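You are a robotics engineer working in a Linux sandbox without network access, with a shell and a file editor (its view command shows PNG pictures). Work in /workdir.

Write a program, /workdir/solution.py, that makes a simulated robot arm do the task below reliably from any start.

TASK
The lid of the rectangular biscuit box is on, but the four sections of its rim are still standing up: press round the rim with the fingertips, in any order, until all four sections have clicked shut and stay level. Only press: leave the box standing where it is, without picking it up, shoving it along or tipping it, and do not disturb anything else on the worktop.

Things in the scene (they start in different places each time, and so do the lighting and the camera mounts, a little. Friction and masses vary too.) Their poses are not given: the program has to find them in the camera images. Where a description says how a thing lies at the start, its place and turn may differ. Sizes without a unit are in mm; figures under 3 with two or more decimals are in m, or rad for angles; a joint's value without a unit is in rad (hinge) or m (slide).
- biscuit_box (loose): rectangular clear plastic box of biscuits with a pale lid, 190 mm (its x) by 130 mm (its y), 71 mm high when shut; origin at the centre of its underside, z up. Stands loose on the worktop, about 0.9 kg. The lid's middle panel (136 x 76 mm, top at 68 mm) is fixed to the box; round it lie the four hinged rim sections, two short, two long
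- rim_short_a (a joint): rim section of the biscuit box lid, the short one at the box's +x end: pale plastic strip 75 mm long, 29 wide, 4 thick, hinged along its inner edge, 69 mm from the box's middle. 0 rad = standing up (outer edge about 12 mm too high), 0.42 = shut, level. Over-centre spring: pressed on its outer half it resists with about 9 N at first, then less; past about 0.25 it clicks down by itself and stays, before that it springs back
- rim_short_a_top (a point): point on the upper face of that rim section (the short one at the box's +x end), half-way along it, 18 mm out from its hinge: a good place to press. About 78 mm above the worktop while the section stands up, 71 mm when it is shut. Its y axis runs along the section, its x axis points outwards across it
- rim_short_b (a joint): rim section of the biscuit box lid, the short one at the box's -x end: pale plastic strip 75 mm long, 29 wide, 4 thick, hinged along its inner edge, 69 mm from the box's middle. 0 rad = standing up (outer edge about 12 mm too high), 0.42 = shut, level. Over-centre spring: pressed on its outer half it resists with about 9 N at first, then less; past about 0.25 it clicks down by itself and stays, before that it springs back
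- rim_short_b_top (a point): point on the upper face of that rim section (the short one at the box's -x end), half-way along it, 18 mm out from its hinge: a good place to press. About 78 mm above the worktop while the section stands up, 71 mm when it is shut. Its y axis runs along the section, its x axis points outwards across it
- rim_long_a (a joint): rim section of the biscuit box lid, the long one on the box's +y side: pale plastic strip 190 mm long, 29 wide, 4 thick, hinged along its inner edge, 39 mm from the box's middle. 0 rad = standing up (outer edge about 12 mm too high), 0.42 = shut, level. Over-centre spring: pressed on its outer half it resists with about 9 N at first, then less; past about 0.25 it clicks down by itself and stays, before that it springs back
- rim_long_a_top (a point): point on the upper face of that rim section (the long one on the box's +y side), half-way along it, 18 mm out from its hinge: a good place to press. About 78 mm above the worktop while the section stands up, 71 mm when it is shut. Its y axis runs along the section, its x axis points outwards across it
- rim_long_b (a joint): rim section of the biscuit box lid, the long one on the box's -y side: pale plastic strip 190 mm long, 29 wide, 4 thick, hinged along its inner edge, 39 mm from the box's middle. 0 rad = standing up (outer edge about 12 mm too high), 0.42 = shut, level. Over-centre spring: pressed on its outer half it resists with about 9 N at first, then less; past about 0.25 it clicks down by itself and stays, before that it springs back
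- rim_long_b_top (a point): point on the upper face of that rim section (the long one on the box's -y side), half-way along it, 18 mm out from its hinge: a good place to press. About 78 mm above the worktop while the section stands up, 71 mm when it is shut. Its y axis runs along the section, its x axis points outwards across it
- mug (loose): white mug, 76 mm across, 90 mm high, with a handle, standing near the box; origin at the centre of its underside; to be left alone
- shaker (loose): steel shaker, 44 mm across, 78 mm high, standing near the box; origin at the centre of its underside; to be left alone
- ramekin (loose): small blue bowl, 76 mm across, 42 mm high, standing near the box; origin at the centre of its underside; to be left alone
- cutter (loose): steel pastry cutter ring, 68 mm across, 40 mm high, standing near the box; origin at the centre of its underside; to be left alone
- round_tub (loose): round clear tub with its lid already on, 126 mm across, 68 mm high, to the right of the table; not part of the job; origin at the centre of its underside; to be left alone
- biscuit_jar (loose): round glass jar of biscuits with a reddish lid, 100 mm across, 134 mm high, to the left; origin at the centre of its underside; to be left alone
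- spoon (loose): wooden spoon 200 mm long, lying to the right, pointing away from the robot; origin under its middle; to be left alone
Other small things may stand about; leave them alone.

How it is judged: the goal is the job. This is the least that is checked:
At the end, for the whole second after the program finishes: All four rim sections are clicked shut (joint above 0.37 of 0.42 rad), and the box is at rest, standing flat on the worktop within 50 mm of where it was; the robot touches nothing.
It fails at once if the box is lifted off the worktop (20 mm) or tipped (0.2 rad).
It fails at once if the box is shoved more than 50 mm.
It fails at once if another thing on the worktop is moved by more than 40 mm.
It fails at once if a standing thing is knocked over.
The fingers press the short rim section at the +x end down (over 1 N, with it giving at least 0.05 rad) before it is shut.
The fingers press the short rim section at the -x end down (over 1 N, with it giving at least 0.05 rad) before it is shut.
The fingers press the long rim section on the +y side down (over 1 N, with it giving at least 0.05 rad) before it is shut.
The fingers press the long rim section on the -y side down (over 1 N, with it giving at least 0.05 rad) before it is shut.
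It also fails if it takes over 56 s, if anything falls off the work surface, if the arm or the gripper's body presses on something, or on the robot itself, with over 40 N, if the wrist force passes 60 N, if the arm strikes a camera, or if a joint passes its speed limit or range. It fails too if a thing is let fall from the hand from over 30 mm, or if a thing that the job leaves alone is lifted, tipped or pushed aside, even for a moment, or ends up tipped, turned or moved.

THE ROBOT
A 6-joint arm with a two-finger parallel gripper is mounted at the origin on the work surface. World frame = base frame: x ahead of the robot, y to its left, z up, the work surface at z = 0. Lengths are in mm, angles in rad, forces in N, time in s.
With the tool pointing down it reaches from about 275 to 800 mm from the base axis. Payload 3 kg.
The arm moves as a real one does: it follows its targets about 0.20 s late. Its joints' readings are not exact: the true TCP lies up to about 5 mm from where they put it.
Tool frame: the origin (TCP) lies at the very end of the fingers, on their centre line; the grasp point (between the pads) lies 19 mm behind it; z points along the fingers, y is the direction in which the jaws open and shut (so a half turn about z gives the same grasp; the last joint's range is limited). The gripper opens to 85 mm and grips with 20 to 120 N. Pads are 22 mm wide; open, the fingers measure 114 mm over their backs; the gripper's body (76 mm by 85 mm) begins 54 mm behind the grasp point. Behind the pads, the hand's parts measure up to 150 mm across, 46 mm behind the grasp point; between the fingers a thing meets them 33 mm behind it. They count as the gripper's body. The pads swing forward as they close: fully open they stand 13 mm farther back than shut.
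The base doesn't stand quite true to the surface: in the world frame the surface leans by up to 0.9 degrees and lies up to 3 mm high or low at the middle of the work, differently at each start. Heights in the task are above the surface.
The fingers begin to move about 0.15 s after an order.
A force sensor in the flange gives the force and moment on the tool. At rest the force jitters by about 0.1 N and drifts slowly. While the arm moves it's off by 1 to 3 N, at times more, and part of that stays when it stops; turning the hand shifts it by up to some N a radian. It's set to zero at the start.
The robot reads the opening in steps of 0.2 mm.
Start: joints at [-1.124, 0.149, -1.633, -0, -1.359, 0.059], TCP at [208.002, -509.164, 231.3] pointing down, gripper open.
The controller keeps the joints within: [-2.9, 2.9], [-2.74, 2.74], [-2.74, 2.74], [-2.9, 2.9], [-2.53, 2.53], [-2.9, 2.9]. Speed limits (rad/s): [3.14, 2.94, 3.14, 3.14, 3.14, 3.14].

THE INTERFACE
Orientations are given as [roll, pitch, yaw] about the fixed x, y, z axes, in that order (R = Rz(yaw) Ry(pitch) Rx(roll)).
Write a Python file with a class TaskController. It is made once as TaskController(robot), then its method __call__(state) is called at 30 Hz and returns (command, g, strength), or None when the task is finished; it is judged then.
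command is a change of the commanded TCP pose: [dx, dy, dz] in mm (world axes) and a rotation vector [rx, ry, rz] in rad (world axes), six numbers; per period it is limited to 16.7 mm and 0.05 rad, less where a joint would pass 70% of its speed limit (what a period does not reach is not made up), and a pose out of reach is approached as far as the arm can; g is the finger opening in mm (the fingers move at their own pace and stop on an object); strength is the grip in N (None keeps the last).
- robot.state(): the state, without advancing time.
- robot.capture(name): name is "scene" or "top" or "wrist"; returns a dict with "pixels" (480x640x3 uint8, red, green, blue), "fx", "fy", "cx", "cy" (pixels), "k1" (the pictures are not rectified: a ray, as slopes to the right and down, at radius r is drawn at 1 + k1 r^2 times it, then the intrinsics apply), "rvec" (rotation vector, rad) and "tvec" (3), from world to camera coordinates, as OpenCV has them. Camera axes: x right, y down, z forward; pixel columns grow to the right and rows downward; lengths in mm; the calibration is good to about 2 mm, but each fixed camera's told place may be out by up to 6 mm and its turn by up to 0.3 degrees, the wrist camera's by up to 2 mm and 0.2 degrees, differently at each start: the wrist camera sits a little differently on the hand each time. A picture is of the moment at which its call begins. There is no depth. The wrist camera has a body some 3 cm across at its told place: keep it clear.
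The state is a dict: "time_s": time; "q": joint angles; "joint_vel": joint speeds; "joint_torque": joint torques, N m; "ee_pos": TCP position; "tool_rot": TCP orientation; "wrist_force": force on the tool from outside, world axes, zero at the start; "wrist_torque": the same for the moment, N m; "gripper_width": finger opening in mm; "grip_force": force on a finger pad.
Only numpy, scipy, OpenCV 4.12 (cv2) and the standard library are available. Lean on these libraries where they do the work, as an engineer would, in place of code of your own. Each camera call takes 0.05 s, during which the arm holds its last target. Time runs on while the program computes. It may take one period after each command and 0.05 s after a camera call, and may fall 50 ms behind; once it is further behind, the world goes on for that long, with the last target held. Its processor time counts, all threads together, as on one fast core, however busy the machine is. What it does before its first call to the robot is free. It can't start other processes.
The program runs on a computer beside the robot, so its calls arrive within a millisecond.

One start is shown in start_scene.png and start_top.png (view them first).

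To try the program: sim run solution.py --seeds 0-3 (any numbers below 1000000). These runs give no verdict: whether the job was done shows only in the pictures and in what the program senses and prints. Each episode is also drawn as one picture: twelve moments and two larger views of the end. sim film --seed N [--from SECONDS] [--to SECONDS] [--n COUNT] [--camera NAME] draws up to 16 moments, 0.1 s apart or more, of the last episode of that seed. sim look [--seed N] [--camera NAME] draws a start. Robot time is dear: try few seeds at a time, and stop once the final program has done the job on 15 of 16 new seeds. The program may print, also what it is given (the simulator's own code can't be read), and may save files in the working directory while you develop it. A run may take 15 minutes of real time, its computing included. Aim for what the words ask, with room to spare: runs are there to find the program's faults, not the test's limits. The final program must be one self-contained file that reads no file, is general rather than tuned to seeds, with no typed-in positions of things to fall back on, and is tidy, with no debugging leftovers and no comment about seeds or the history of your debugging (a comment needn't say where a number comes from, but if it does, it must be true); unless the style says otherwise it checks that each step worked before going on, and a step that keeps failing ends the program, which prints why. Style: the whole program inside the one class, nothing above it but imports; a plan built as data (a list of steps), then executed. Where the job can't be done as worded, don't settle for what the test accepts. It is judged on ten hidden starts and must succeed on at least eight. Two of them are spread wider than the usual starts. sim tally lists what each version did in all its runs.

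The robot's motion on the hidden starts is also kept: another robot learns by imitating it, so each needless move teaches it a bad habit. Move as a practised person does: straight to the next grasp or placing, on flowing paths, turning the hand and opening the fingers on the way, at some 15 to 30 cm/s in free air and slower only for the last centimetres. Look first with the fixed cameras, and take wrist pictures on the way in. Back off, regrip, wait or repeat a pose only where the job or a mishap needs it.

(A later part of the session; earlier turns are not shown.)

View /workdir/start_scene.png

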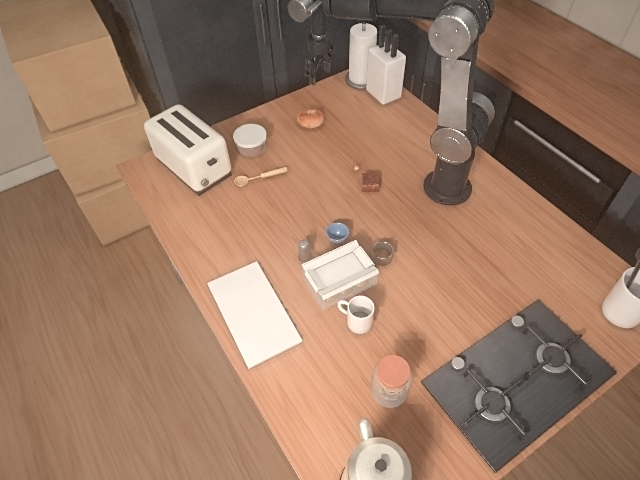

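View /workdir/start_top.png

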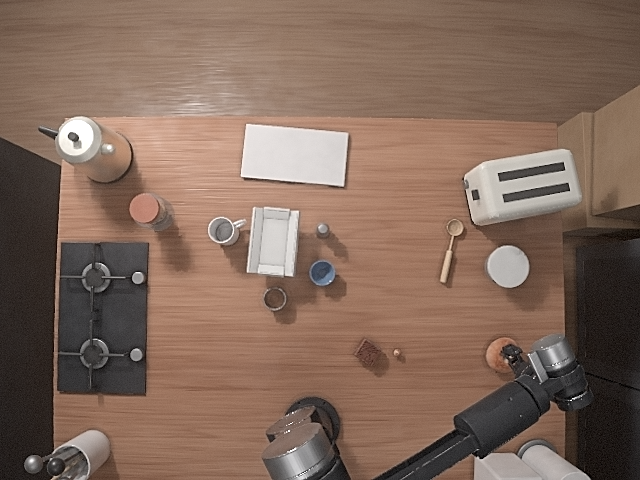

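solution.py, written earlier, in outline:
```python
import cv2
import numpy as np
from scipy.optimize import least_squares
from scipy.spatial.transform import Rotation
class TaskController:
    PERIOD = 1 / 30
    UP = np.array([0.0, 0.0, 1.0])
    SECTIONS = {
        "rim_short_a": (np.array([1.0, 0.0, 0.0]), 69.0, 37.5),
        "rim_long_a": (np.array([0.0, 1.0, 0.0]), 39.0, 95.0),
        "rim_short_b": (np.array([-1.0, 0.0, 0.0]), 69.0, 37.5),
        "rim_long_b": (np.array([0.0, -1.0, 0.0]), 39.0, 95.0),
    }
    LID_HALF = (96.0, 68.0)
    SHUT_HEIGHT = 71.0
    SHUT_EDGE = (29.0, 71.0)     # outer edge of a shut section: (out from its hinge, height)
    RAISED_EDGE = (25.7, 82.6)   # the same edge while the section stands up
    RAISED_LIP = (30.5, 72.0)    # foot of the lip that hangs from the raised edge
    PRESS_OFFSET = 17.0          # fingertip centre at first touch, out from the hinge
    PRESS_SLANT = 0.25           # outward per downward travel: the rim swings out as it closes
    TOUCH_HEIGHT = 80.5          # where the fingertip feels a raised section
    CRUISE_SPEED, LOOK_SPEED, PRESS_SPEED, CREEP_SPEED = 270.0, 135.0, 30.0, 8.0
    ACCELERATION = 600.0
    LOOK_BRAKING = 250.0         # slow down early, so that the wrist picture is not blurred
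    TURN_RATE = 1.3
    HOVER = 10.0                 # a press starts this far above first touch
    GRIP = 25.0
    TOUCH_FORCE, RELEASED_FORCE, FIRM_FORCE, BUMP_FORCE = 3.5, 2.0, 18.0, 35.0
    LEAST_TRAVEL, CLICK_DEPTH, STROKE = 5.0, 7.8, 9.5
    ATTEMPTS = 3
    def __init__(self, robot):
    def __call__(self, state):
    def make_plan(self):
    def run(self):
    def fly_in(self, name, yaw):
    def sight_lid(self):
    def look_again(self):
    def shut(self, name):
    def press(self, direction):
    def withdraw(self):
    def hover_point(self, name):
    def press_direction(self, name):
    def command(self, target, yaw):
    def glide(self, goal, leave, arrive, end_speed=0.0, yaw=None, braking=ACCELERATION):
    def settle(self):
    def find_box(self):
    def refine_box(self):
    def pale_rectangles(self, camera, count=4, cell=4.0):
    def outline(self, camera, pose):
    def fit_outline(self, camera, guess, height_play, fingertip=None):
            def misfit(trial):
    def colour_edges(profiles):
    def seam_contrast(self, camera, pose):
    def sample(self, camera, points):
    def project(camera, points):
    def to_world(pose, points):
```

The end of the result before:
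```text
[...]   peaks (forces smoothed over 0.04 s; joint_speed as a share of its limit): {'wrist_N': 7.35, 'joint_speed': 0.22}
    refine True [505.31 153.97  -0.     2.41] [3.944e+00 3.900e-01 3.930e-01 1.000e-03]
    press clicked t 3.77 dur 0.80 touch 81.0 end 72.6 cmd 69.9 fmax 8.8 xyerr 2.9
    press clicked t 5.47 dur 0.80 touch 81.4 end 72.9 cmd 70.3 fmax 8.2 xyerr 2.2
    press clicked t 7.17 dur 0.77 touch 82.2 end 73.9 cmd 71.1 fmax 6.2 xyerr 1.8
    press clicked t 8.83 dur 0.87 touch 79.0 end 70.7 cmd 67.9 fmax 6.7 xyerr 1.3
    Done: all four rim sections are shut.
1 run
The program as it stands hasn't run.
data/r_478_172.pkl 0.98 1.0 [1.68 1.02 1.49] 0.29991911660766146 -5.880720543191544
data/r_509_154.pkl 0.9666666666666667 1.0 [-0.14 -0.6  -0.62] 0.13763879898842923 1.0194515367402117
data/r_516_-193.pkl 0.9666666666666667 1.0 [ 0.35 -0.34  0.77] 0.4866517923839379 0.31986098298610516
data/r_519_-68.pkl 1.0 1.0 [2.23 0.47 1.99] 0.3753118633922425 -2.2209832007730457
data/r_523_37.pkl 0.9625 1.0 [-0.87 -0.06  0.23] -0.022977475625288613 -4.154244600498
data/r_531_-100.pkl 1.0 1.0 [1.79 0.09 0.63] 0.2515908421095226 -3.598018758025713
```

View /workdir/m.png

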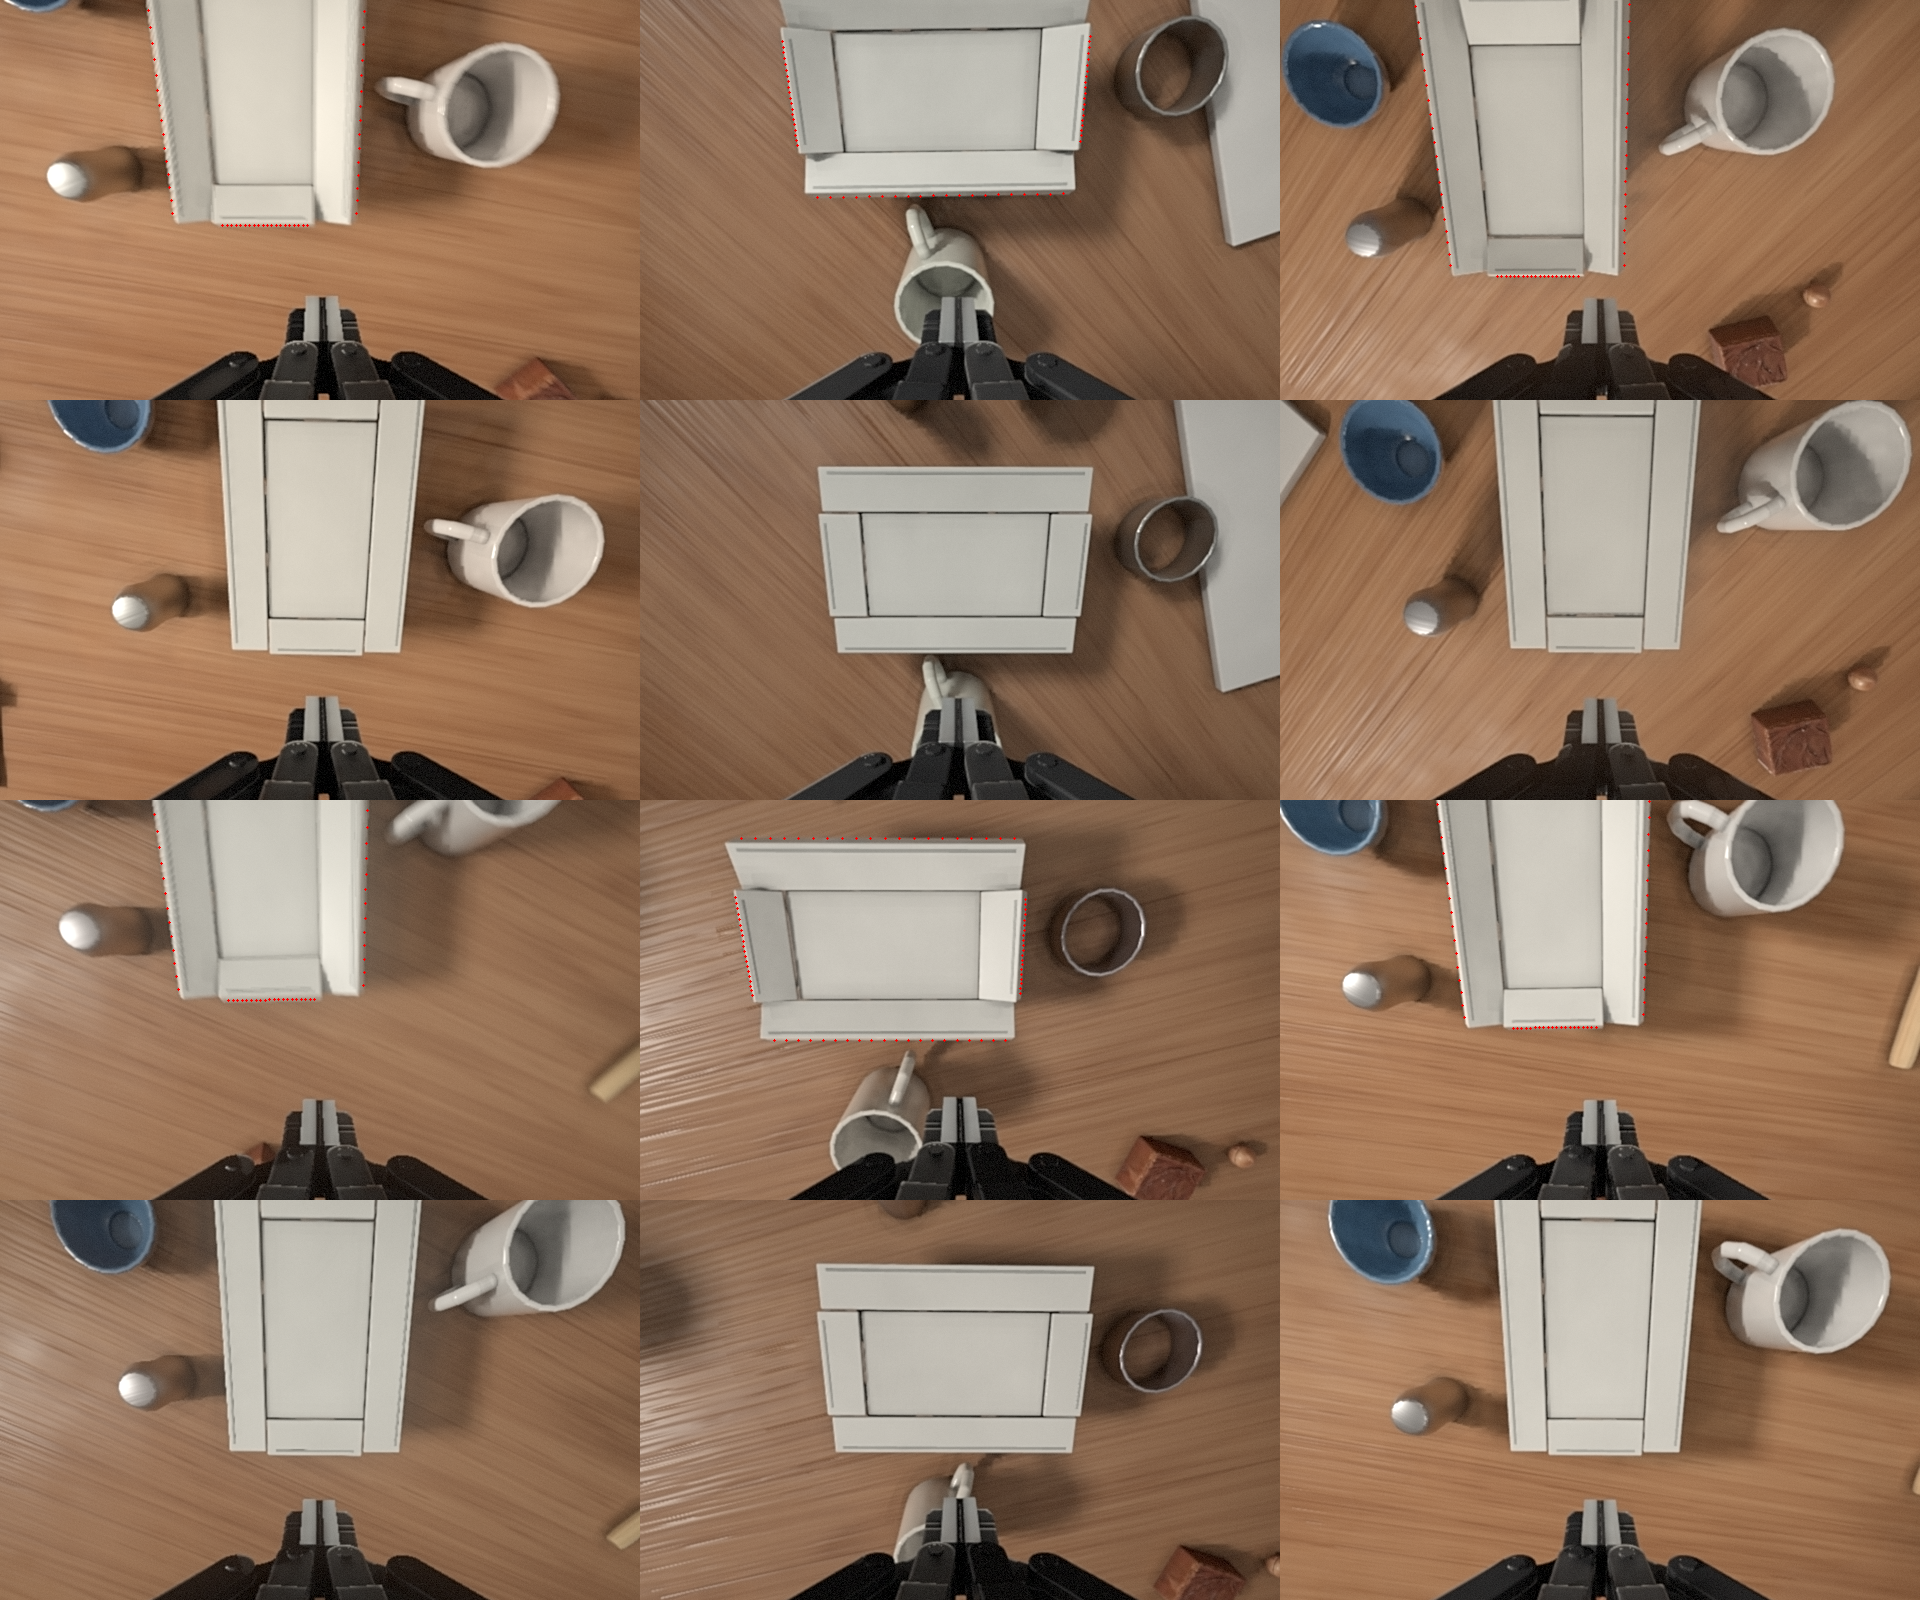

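```bash
cd /workdir; cat > t6.py <<'E'
from solution import *
import glob,pickle
T=TaskController.__new__(TaskController);T.shut_sections=set()
C=[pickle.load(open(f,'rb'))['top'] for f in glob.glob('data/s_*')]+[pickle.load(open(f,'rb'))['pics'][0] for f in glob.glob('*/r_*')]
R=[]
for c in C:
    p,s=T.fit_outline(c,next(T.pale_rectangles(c)),.1);R.append((s,T.seam_contrast(c,p)))
print(len(R),np.min(R,0))
E
python3 t6.py
cat solution.py tail.py > fault.py; cat >> fault.py <<'E'
    def sight_lid(s):
        yield from super().sight_lid()
        s.box[:2]+=19*np.array([np.cos(s.yaw),np.sin(s.yaw)])
E
sed -i 's#data/r_#data/f_#' fault.py; sim run fault.py --seeds 2
sim run solution.py --seeds 200-207 | grep -v -e drawn -e printed
```

```text
31 [0.9125     0.08062944]
seed 2: ran (15.84 s, 0.07 s of it while the program computed)
  peaks (forces smoothed over 0.04 s; joint_speed as a share of its limit): {'wrist_N': 24.66, 'joint_speed': 0.21}
  printed:
    refine True [ 5.365e+02 -9.528e+01  0.000e+00  1.800e-01] [-5.025 -4.801 -2.972 -0.006]
    press solid t 3.08 dur 0.80 touch 72.6 end 72.4 cmd 68.7 fmax 22.4 xyerr 2.0
    rim_short_b did not click; trying again
    refine True [ 5.5018e+02 -9.6750e+01 -2.9700e+00  1.7000e-01] [-1.9883e+01 -3.2390e+00 -4.3800e-01 -1.0000e-03]
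    press clicked t 6.19 dur 0.80 touch 81.4 end 73.0 cmd 70.3 fmax 7.3 xyerr 2.0
    press clicked t 7.89 dur 0.90 touch 80.5 end 72.0 cmd 68.9 fmax 8.3 xyerr 4.1
    press clicked t 9.69 dur 0.77 touch 81.0 end 73.2 cmd 70.1 fmax 5.7 xyerr 1.8
    press clicked t 11.36 dur 0.87 touch 79.5 end 70.9 cmd 68.4 fmax 7.4 xyerr 1.3
    Done: all four rim sections are shut.
seed 2 drawn, picture: /workdir/pics/film_61_2.png
1 run
seed 200: ran (11.8 s, 0.1 s of it while the program computed)
  peaks (forces smoothed over 0.04 s; joint_speed as a share of its limit): {'wrist_N': 9.88, 'joint_speed': 0.19}
    Done: all four rim sections are shut.
seed 201: ran (11.65 s, 0.08 s of it while the program computed)
  peaks (forces smoothed over 0.04 s; joint_speed as a share of its limit): {'wrist_N': 9.19, 'joint_speed': 0.22}
    Done: all four rim sections are shut.
seed 202: ran (11.22 s, 0.08 s of it while the program computed)
  peaks (forces smoothed over 0.04 s; joint_speed as a share of its limit): {'wrist_N': 7.29, 'joint_speed': 0.22}
    Done: all four rim sections are shut.
seed 203: ran (11.15 s, 0.08 s of it while the program computed)
  peaks (forces smoothed over 0.04 s; joint_speed as a share of its limit): {'wrist_N': 7.64, 'joint_speed': 0.2}
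    Done: all four rim sections are shut.
seed 204: ran (12.01 s, 0.07 s of it while the program computed)
  peaks (forces smoothed over 0.04 s; joint_speed as a share of its limit): {'wrist_N': 7.12, 'joint_speed': 0.23}
    Done: all four rim sections are shut.
seed 205: ran (11.25 s, 0.08 s of it while the program computed)
  peaks (forces smoothed over 0.04 s; joint_speed as a share of its limit): {'wrist_N': 13.67, 'joint_speed': 0.26}
    Done: all four rim sections are shut.
seed 206: ran (11.98 s, 0.08 s of it while the program computed)
  peaks (forces smoothed over 0.04 s; joint_speed as a share of its limit): {'wrist_N': 8.08, 'joint_speed': 0.22}
    Done: all four rim sections are shut.
seed 207: ran (11.91 s, 0.07 s of it while the program computed)
  peaks (forces smoothed over 0.04 s; joint_speed as a share of its limit): {'wrist_N': 10.29, 'joint_speed': 0.21}
    Done: all four rim sections are shut.
8 run
```

```bash
cd /workdir; sim run solution.py --seeds 208-215 | grep -v -e drawn -e printed; python3 - <<'E'
import cv2,glob,numpy as np
I=[cv2.imread(glob.glob(f'pics/film_*_{s}.png')[0])[675:,:600] for s in range(200,216)]
cv2.imwrite('m.png',cv2.resize(np.vstack([np.hstack(I[i:i+4]) for i in range(0,16,4)]),None,fx=.83,fy=.83,interpolation=cv2.INTER_AREA))
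E
sim tally; cat solution.py
```

View /workdir/m.png

```text
seed 208: ran (12.22 s, 0.09 s of it while the program computed)
  peaks (forces smoothed over 0.04 s; joint_speed as a share of its limit): {'wrist_N': 7.71, 'joint_speed': 0.22}
    Done: all four rim sections are shut.
seed 209: ran (12.12 s, 0.08 s of it while the program computed)
  peaks (forces smoothed over 0.04 s; joint_speed as a share of its limit): {'wrist_N': 7.25, 'joint_speed': 0.22}
    Done: all four rim sections are shut.
seed 210: ran (11.88 s, 0.08 s of it while the program computed)
  peaks (forces smoothed over 0.04 s; joint_speed as a share of its limit): {'wrist_N': 9.36, 'joint_speed': 0.21}
    Done: all four rim sections are shut.
seed 211: ran (11.52 s, 0.09 s of it while the program computed)
  peaks (forces smoothed over 0.04 s; joint_speed as a share of its limit): {'wrist_N': 14.41, 'joint_speed': 0.24}
    Done: all four rim sections are shut.
seed 212: ran (11.22 s, 0.08 s of it while the program computed)
  peaks (forces smoothed over 0.04 s; joint_speed as a share of its limit): {'wrist_N': 7.09, 'joint_speed': 0.2}
    Done: all four rim sections are shut.
seed 213: ran (12.02 s, 0.08 s of it while the program computed)
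  peaks (forces smoothed over 0.04 s; joint_speed as a share of its limit): {'wrist_N': 7.47, 'joint_speed': 0.24}
    Done: all four rim sections are shut.
seed 214: ran (11.56 s, 0.09 s of it while the program computed)
  peaks (forces smoothed over 0.04 s; joint_speed as a share of its limit): {'wrist_N': 7.16, 'joint_speed': 0.18}
    Done: all four rim sections are shut.
seed 215: ran (10.84 s, 0.07 s of it while the program computed)
  peaks (forces smoothed over 0.04 s; joint_speed as a share of its limit): {'wrist_N': 7.04, 'joint_speed': 0.21}
    Done: all four rim sections are shut.
8 run
version 1, grab.py: 10 runs, on seeds 0-9; peak wrist force 0 N, highest fall 0 mm, largest shift of a thing to be left alone 0 mm
version 2, exp1.py: 2 runs, on seeds 0-1; peak wrist force 44 N, highest fall 0 mm, largest shift of a thing to be left alone 3 mm
version 3, dev.py: 6 runs, on seeds 2-7; peak wrist force 13 N, highest fall 0 mm, largest shift of a thing to be left alone 4 mm
version 4, dev.py: 6 runs, on seeds 8-13; peak wrist force 14 N, highest fall 0 mm, largest shift of a thing to be left alone 2 mm
version 5, fault.py: 2 runs, on seeds 2-3; peak wrist force 26 N, highest fall 0 mm, largest shift of a thing to be left alone 2 mm
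version 6, solution.py: 16 runs, on seeds 100-115; peak wrist force 14 N, highest fall 0 mm, largest shift of a thing to be left alone 4 mm
version 7, idle.py: 6 runs, on seeds 2-7; peak wrist force 0 N, highest fall 0 mm, largest shift of a thing to be left alone 0 mm
version 8, dev.py: 3 runs, on seeds 100,111-112; peak wrist force 11 N, highest fall 0 mm, largest shift of a thing to be left alone 3 mm
version 9, back.py: 3 runs, on seeds 4-6; peak wrist force 8 N, highest fall 0 mm, largest shift of a thing to be left alone 1 mm
version 10, dev.py: 6 runs, on seeds 2-3,7,100,111-112; peak wrist force 11 N, highest fall 0 mm, largest shift of a thing to be left alone 2 mm
version 11, fault.py: 1 runs, on seeds 2; peak wrist force 25 N, highest fall 0 mm, largest shift of a thing to be left alone 0 mm
version 12, solution.py as it stands: 16 runs, on seeds 200-215; peak wrist force 14 N, highest fall 0 mm, largest shift of a thing to be left alone 2 mm
import cv2
import numpy as np
from scipy.optimize import least_squares
from scipy.spatial.transform import Rotation


class TaskController:
    """Clicks the four rim sections of the biscuit box shut with the closed fingertips.

    A fixed camera finds the lid, a wrist picture on the way in sharpens its pose, and the hand
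    hops once round the rim. Each click is confirmed by feel: the section resists, then lets go.
    Units: mm, rad, N, s. A box pose is [x, y, z, yaw] of the centre of its underside.
    """

    PERIOD = 1 / 30
    UP = np.array([0.0, 0.0, 1.0])

    # The lid. A section is (outward direction, hinge distance from the middle, half length).
    SECTIONS = {
        "rim_short_a": (np.array([1.0, 0.0, 0.0]), 69.0, 37.5),
        "rim_long_a": (np.array([0.0, 1.0, 0.0]), 39.0, 95.0),
        "rim_short_b": (np.array([-1.0, 0.0, 0.0]), 69.0, 37.5),
        "rim_long_b": (np.array([0.0, -1.0, 0.0]), 39.0, 95.0),
    }
    LID_HALF = (96.0, 68.0)
    SHUT_HEIGHT = 71.0
    SHUT_EDGE = (29.0, 71.0)     # outer edge of a shut section: (out from its hinge, height)
    RAISED_EDGE = (25.7, 82.6)   # the same edge while the section stands up
    RAISED_LIP = (30.5, 72.0)    # foot of the lip that hangs from the raised edge
    PRESS_OFFSET = 17.0          # fingertip centre at first touch, out from the hinge
    PRESS_SLANT = 0.25           # outward per downward travel: the rim swings out as it closes
    TOUCH_HEIGHT = 80.5          # where the fingertip feels a raised section

    # Motion.
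    CRUISE_SPEED, LOOK_SPEED, PRESS_SPEED, CREEP_SPEED = 270.0, 135.0, 30.0, 8.0
    ACCELERATION = 600.0
    LOOK_BRAKING = 250.0         # slow down early, so that the wrist picture is not blurred
    TURN_RATE = 1.3
    HOVER = 10.0                 # a press starts this far above first touch
    GRIP = 25.0

    # Pressing. Depths are counted from first touch.
    TOUCH_FORCE, RELEASED_FORCE, FIRM_FORCE, BUMP_FORCE = 3.5, 2.0, 18.0, 35.0
    LEAST_TRAVEL, CLICK_DEPTH, STROKE = 5.0, 7.8, 9.5
    ATTEMPTS = 3

    def __init__(self, robot):
        self.robot = robot
        self.state = robot.state()
        self.target = np.array(self.state["ee_pos"], float)
        self.yaw = float(self.state["tool_rot"][2])
        self.velocity = np.zeros(3)
        self.box = None
        self.shut_sections = set()
        self.commands = self.run()

    def __call__(self, state):
        self.state = state
        command = next(self.commands, None)
        return None if command is None else (command, 0.0, self.GRIP)

    # ---------------------------------------------------------------- plan

    def make_plan(self):
        """Steps as (action, arguments): once round the rim, from the section nearest the robot."""
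        # Square the hand to the box with the least turn of the wrist joint.
        swing = np.arctan2(self.box[1], self.box[0]) - np.arctan2(self.target[1], self.target[0])
        quarter_turns = round((self.yaw + swing - self.box[3]) / (np.pi / 2))
        yaw = self.box[3] + quarter_turns * np.pi / 2
        names = list(self.SECTIONS)
        order = [names[(quarter_turns + 2 - i) % 4] for i in range(4)]
        return [(self.fly_in, (order[0], yaw)),
                (self.sight_lid, ()),
                *[(self.shut, (name,)) for name in order],
                (self.withdraw, ())]

    def run(self):
        try:
            self.box = self.find_box()
            for action, arguments in self.make_plan():
                yield from action(*arguments)
            print("Done: all four rim sections are shut.")
        except RuntimeError as failure:
            print(f"Stopped: {failure}")
            if self.box is not None:
                yield from self.withdraw()

    # ---------------------------------------------------------------- steps

    def fly_in(self, name, yaw):
        """Swing towards the first section, to where the wrist camera has the lid in view."""
        hover = self.hover_point(name)
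        ahead = self.unit((hover - self.target) * [1, 1, 0])
        yield from self.glide(hover - 25 * ahead + 85 * self.UP, leave=ahead,
                              arrive=self.unit(ahead - 1.5 * self.UP),
                              end_speed=self.LOOK_SPEED, yaw=yaw, braking=self.LOOK_BRAKING)

    def sight_lid(self):
        """Sharpen the box pose in passing; only if that fails, look from a standstill."""
        if not self.refine_box():
            print("The lid was unclear in passing; looking again")
            yield from self.look_again()

    def look_again(self):
        """Rise to where the wrist camera sees the whole lid and measure the box pose afresh."""
        tool_x = np.array([np.cos(self.yaw), np.sin(self.yaw), 0.0])
        near_side = min(map(self.hover_point, self.SECTIONS), key=tool_x.dot)
        for height in (130.0, 190.0):
            yield from self.glide(near_side + height * self.UP, leave=self.UP, arrive=self.UP)
            yield from self.settle()
            if self.refine_box():
                return
        raise RuntimeError("the wrist camera cannot make out the lid")

    def shut(self, name):
        """Hop to a section and press it; look again and repeat if it does not click."""
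        for attempt in range(self.ATTEMPTS):
            if attempt:
                print(f"{name} did not click; trying again")
                yield from self.look_again()
            direction = self.press_direction(name)
            yield from self.glide(self.hover_point(name), leave=self.UP, arrive=self.unit(direction),
                                  end_speed=self.PRESS_SPEED)
            outcome, touch = yield from self.press(direction)
            if outcome == "clicked":
                self.box[2] = touch - self.TOUCH_HEIGHT
            # Solid at lid level means already shut, but only once the aim has been checked.
            if outcome == "clicked" or (outcome == "solid" and attempt):
                self.shut_sections.add(name)
                return
        raise RuntimeError(f"{name} does not click shut")

    def press(self, direction):
        """Push down through the click, stopping short of the section's hard stop.

        Returns the outcome and the height of first touch. The outcome is "clicked", "missed"
        or "solid" (no give, at the level of a shut lid).
        """
        shut_level = self.box[2] + self.SHUT_HEIGHT
        idle_force, touch = [], None
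        while self.target[2] > shut_level - 10:
            height, force = self.state["ee_pos"][2], self.state["wrist_force"][2]
            if touch is None:
                idle_force.append(force)
            force -= np.median(idle_force)
            if touch is None and force > self.TOUCH_FORCE:
                touch = height
            depth = 0.0 if touch is None else touch - height
            if depth > self.CLICK_DEPTH and force < self.RELEASED_FORCE:
                return "clicked", touch
            if force > self.FIRM_FORCE:
                if height > shut_level + 4:
                    return "missed", touch
                return ("clicked" if depth > self.LEAST_TRAVEL else "solid"), touch
            # The arm lags its target, so the target slows to a creep at the expected bottom.
            bottom = shut_level - 1 if touch is None else max(touch - self.STROKE, shut_level - 2)
            speed = np.clip((self.target[2] - bottom) / self.PERIOD, self.CREEP_SPEED, self.PRESS_SPEED)
            yield self.command(self.target + speed * self.PERIOD * direction, self.yaw)
        return "missed", touch

    def withdraw(self):
        """Lift the fingers clear of the lid."""
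        yield from self.glide(self.target + 80 * self.UP, leave=self.UP, arrive=self.UP)
        yield from self.settle()

    def hover_point(self, name):
        outward, hinge, _ = self.SECTIONS[name]
        touch = outward * (hinge + self.PRESS_OFFSET) + self.TOUCH_HEIGHT * self.UP
        return self.to_world(self.box, touch) - self.HOVER * self.press_direction(name)

    def press_direction(self, name):
        """Travel per mm of descent. Following the rim's swing keeps it from dragging the box."""
        outward = Rotation.from_euler("z", self.box[3]).apply(self.SECTIONS[name][0])
        return self.PRESS_SLANT * outward - self.UP

    # ---------------------------------------------------------------- motion

    def command(self, target, yaw):
        step = np.r_[target - self.target, 0.0, 0.0, yaw - self.yaw]
        self.target, self.yaw, self.velocity = target, yaw, step[:3] / self.PERIOD
        return step

    def glide(self, goal, leave, arrive, end_speed=0.0, yaw=None, braking=ACCELERATION):
        """Follow a Bezier curve to goal. A hand already in flight keeps its speed and heading."""
        speed, cruise = np.linalg.norm(self.velocity), self.CRUISE_SPEED
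        if speed > 2 * self.PRESS_SPEED:
            leave, cruise = self.velocity / speed, speed
        handle = min(0.38 * np.linalg.norm(goal - self.target), 80.0)
        t = np.linspace(0, 1, 200)[:, None]
        path = ((1 - t) ** 3 * self.target + 3 * t * (1 - t) ** 2 * (self.target + handle * leave)
                + 3 * t ** 2 * (1 - t) * (goal - handle * arrive) + t ** 3 * goal)
        along = np.r_[0, np.cumsum(np.linalg.norm(np.diff(path, axis=0), axis=1))]
        length, start_yaw = along[-1], self.yaw
        turn = 0.0 if yaw is None else yaw - start_yaw
        cruise = min(cruise, self.TURN_RATE * length / (1.5 * abs(turn) + 1e-6))
        done = 0.0
        while done < length:
            stoppable = np.sqrt(end_speed ** 2 + 2 * braking * (length - done))
            gain = self.ACCELERATION * self.PERIOD
            speed = min(cruise, speed + gain, max(stoppable - gain / 2, end_speed, gain))
            done += speed * self.PERIOD
            share = min(done / length, 1.0)
            point = np.array([np.interp(done, along, axis) for axis in path.T])
            if end_speed:
                point += max(done - length, 0.0) * arrive
            lifting = point[2] >= self.target[2]
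            if not lifting and np.linalg.norm(self.state["wrist_force"]) > self.BUMP_FORCE:
                self.velocity = np.zeros(3)
                raise RuntimeError("the hand ran into something")
            yield self.command(point, start_yaw + turn * share ** 2 * (3 - 2 * share))

    def settle(self):
        """Let the lagging arm catch up with its target."""
        for _ in range(15):
            yield self.command(self.target, self.yaw)
            if np.linalg.norm(self.state["ee_pos"] - self.target) < 3:
                return

    # ---------------------------------------------------------------- vision

    def find_box(self):
        """The lid is a pale rectangle of the right size with seams round its middle panel."""
        for name in ("top", "scene"):
            camera = self.robot.capture(name)
            for guess in self.pale_rectangles(camera):
                pose, support = self.fit_outline(camera, guess, height_play=0.1)
                if support > 0.6 and self.seam_contrast(camera, pose) > 0.045:
                    return pose
        raise RuntimeError("the biscuit box is not to be seen")

    def refine_box(self):
        """Update the box pose from a wrist picture. True if the lid's outline was found."""
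        state = self.robot.state()
        camera = self.robot.capture("wrist")
        tool_x = Rotation.from_euler("xyz", state["tool_rot"]).apply([1.0, 0.0, 0.0])
        fingertip = self.project(camera, state["ee_pos"] + 13 * tool_x)
        pose, support = self.fit_outline(camera, self.box, height_play=3.0, fingertip=fingertip)
        found = support > 0.4 and np.linalg.norm(pose[:3] - self.box[:3]) < 30
        if found:
            self.box = pose
        return found

    def pale_rectangles(self, camera, count=4, cell=4.0):
        """Box poses within reach that best fit a pale, lid-sized patch, best first."""
        x, y = np.meshgrid(np.arange(100, 940, cell), np.arange(-640, 640, cell))
        view = self.sample(camera, np.dstack([x, y, np.full_like(x, self.RAISED_EDGE[1])]))
        brightness = view.sum(-1) + 1
        tint = np.ptp(view, axis=-1) / brightness
        pale = (np.clip((0.75 - tint / np.median(tint)) / 0.35, 0, 1)
                * np.clip((brightness / np.median(brightness) - 0.5) / 0.3, 0, 1))
        u, v = np.meshgrid(*[np.arange(-35, 36) * cell] * 2)
        yaws = np.linspace(0, np.pi, 30, endpoint=False)
        scores = []
        for yaw in yaws:
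            outside = np.maximum(abs(u * np.cos(yaw) + v * np.sin(yaw)) - self.LID_HALF[0],
                                 abs(v * np.cos(yaw) - u * np.sin(yaw)) - self.LID_HALF[1])
            lid = np.clip(0.5 - outside / cell, 0, 1)
            surround = np.clip(0.5 - (outside - 16) / cell, 0, 1) - lid
            kernel = (lid / lid.sum() - surround / surround.sum()).astype(np.float32)
            scores.append(cv2.filter2D(pale, -1, kernel, borderType=cv2.BORDER_REPLICATE))
        scores = np.array(scores)
        best = scores.max(0) * (np.hypot(x, y) > 250) * (np.hypot(x, y) < 800)
        for _ in range(count):
            i, j = np.unravel_index(best.argmax(), best.shape)
            yield np.array([x[i, j], y[i, j], 0.0, yaws[scores[:, i, j].argmax()]])
            best[np.hypot(x - x[i, j], y - y[i, j]) < 80] = 0

    def outline(self, camera, pose):
        """Points on the lid's silhouette and their outward directions, in the box frame."""
        eye = -Rotation.from_rotvec(camera["rvec"]).inv().apply(camera["tvec"])
        eye = Rotation.from_euler("z", -pose[3]).apply(eye - pose[:3])
        points, normals = [], []
        for name, (outward, hinge, half_length) in self.SECTIONS.items():
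            standing = name not in self.shut_sections
            edges = [self.RAISED_EDGE, self.RAISED_LIP] if standing else [self.SHUT_EDGE]
            # Of these edges, the one that looks farthest out from the camera forms the silhouette.
            out, height = max(edges, key=lambda e: (hinge + e[0] - eye @ outward) / (eye[2] - e[1]))
            for offset in np.linspace(5 - half_length, half_length - 5, 20):
                points.append(outward * (hinge + out) + offset * np.cross(self.UP, outward)
                              + height * self.UP)
                normals.append(outward)
        return np.array(points), np.array(normals)

    def fit_outline(self, camera, guess, height_play, fingertip=None):
        """Fit the silhouette to where the lid's colour ends: (pose, share of points that agree)."""
        size = np.array(camera["pixels"].shape[1::-1])
        pose, support = guess, 0.0
        for reach in (20.0, 10.0, 7.0):
            points, normals = self.outline(camera, pose)
            offsets = np.linspace(-reach, reach, 61)
            probes = self.to_world(pose, points[:, None] + offsets[:, None] * normals[:, None])
            pixels = self.project(camera, probes)
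            clear = ((pixels > 0) & (pixels < size - 1)).all(-1)
            if fingertip is not None:  # the fingers hide a wedge below their tips
                right, down = np.moveaxis(pixels - fingertip, -1, 0)
                clear &= down < 0.6 * np.maximum(abs(right) - 40, 0)
            visible = clear.all(1)
            points, normals, probes = points[visible], normals[visible], probes[visible]
            if len(points) < 20:
                return pose, 0.0
            edges = probes[np.arange(len(probes)), self.colour_edges(self.sample(camera, probes))]
            seen = self.project(camera, edges)
            along = np.cross(self.UP, self.to_world(pose, normals) - pose[:3])
            across = self.unit(self.project(camera, edges + along) - seen)[:, ::-1] * [1, -1]

            def misfit(trial):
                error = ((self.project(camera, self.to_world(trial, points)) - seen) * across).sum(1)
                return np.r_[error, (trial - guess)[:3] / [20.0, 20.0, height_play]]

            fit = least_squares(misfit, pose, loss="soft_l1" if reach > 7 else "cauchy",
                                x_scale=[1, 1, 1, 0.01], max_nfev=15)
            agree = abs(fit.fun[:-3]) < 1.5
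            both_axes_seen = abs(normals[agree, :2]).sum(0).min() >= 5
            pose, support = fit.x, agree.mean() * both_axes_seen
        return pose, support

    @staticmethod
    def colour_edges(profiles):
        """For each outward colour profile, the index at which the lid gives way to the background."""
        hue = (profiles + 1) / (profiles + 1).sum(-1, keepdims=True)
        foreign = np.linalg.norm(hue - np.median(hue[:, 0], axis=0), axis=-1)
        foreign = np.clip(foreign / np.percentile(foreign[:, -1], 75) / 0.5, 0, 1)
        return cv2.Sobel(cv2.GaussianBlur(foreign, (9, 1), 2), -1, 1, 0, ksize=1).argmax(1)

    def seam_contrast(self, camera, pose):
        """How much darker than their surroundings the hinge lines are (median of the four)."""
        dips = []
        for outward, hinge, _ in self.SECTIONS.values():
            probes = (np.linspace(-30, 30, 15)[:, None, None] * np.cross(self.UP, outward)
                      + (hinge + np.arange(-10, 11))[:, None] * outward + self.SHUT_HEIGHT * self.UP)
            profile = self.sample(camera, self.to_world(pose, probes)).mean((0, 2)) + 1
            dips.append(1 - profile[5:-5].min() / min(profile[:10].max(), profile[-10:].max()))
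        return np.median(dips)

    def sample(self, camera, points):
        """Colours at a two-dimensional array of world points."""
        pixels = self.project(camera, points).astype(np.float32)
        return cv2.remap(camera["pixels"], pixels, None, cv2.INTER_LINEAR).astype(np.float32)

    @staticmethod
    def project(camera, points):
        local = points @ Rotation.from_rotvec(camera["rvec"]).as_matrix().T + camera["tvec"]
        slopes = local[..., :2] / local[..., 2:]
        slopes = slopes * (1 + camera["k1"] * (slopes ** 2).sum(-1, keepdims=True))
        return slopes * [camera["fx"], camera["fy"]] + [camera["cx"], camera["cy"]]

    @staticmethod
    def to_world(pose, points):
        return points @ Rotation.from_euler("z", pose[3]).as_matrix().T + pose[:3]

    @staticmethod
    def unit(vectors):
        return vectors / np.linalg.norm(vectors, axis=-1, keepdims=True)
```

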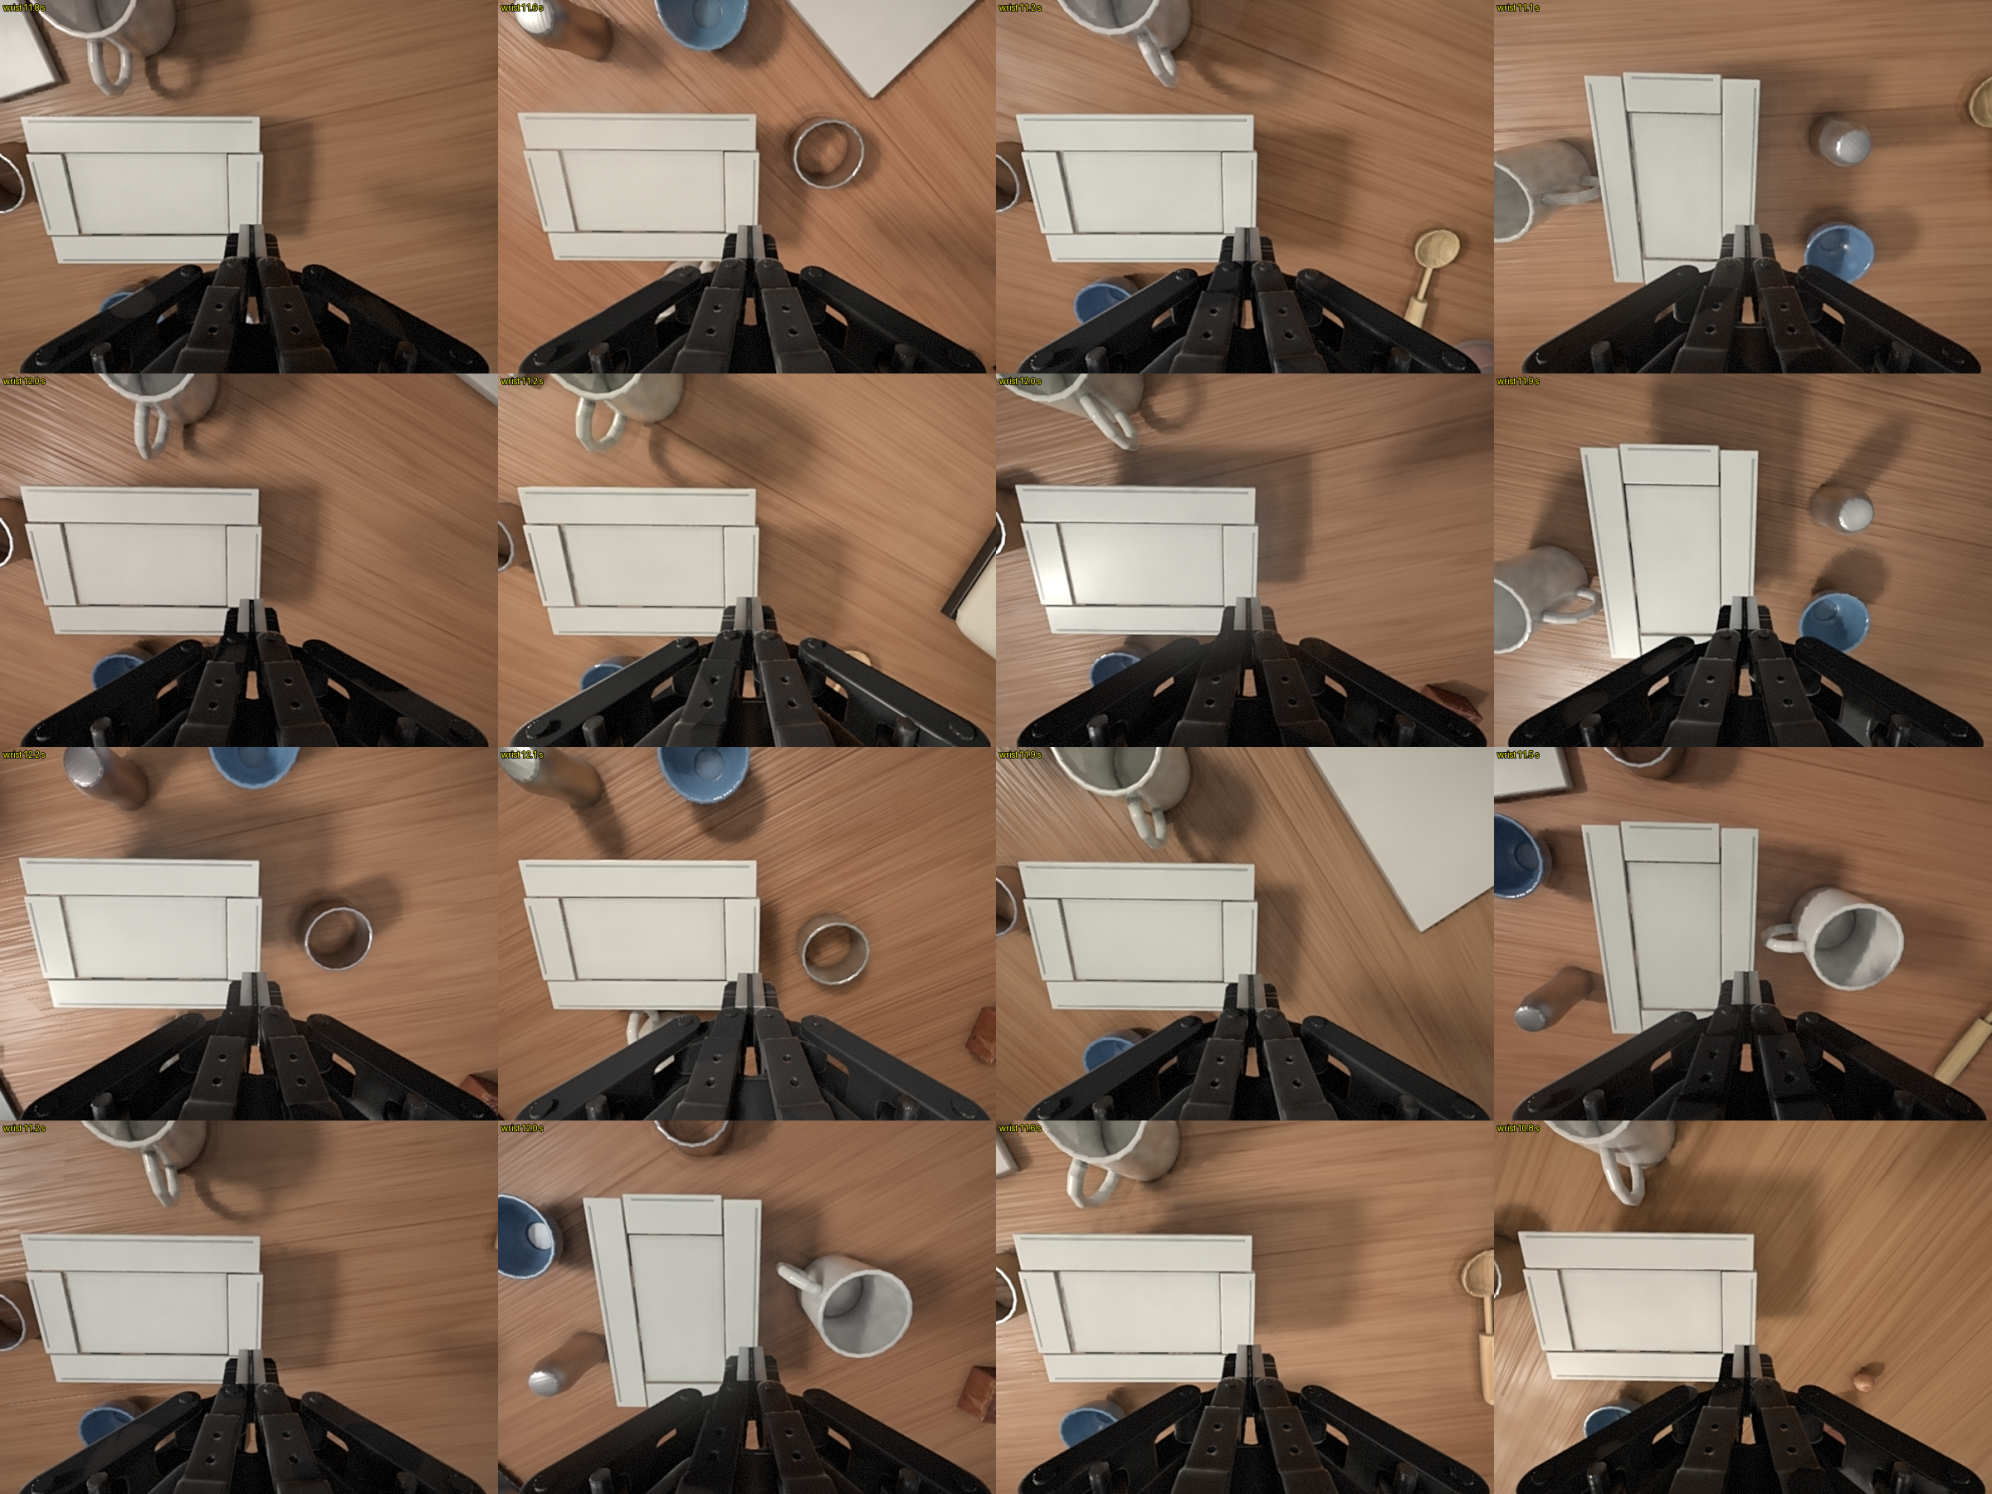

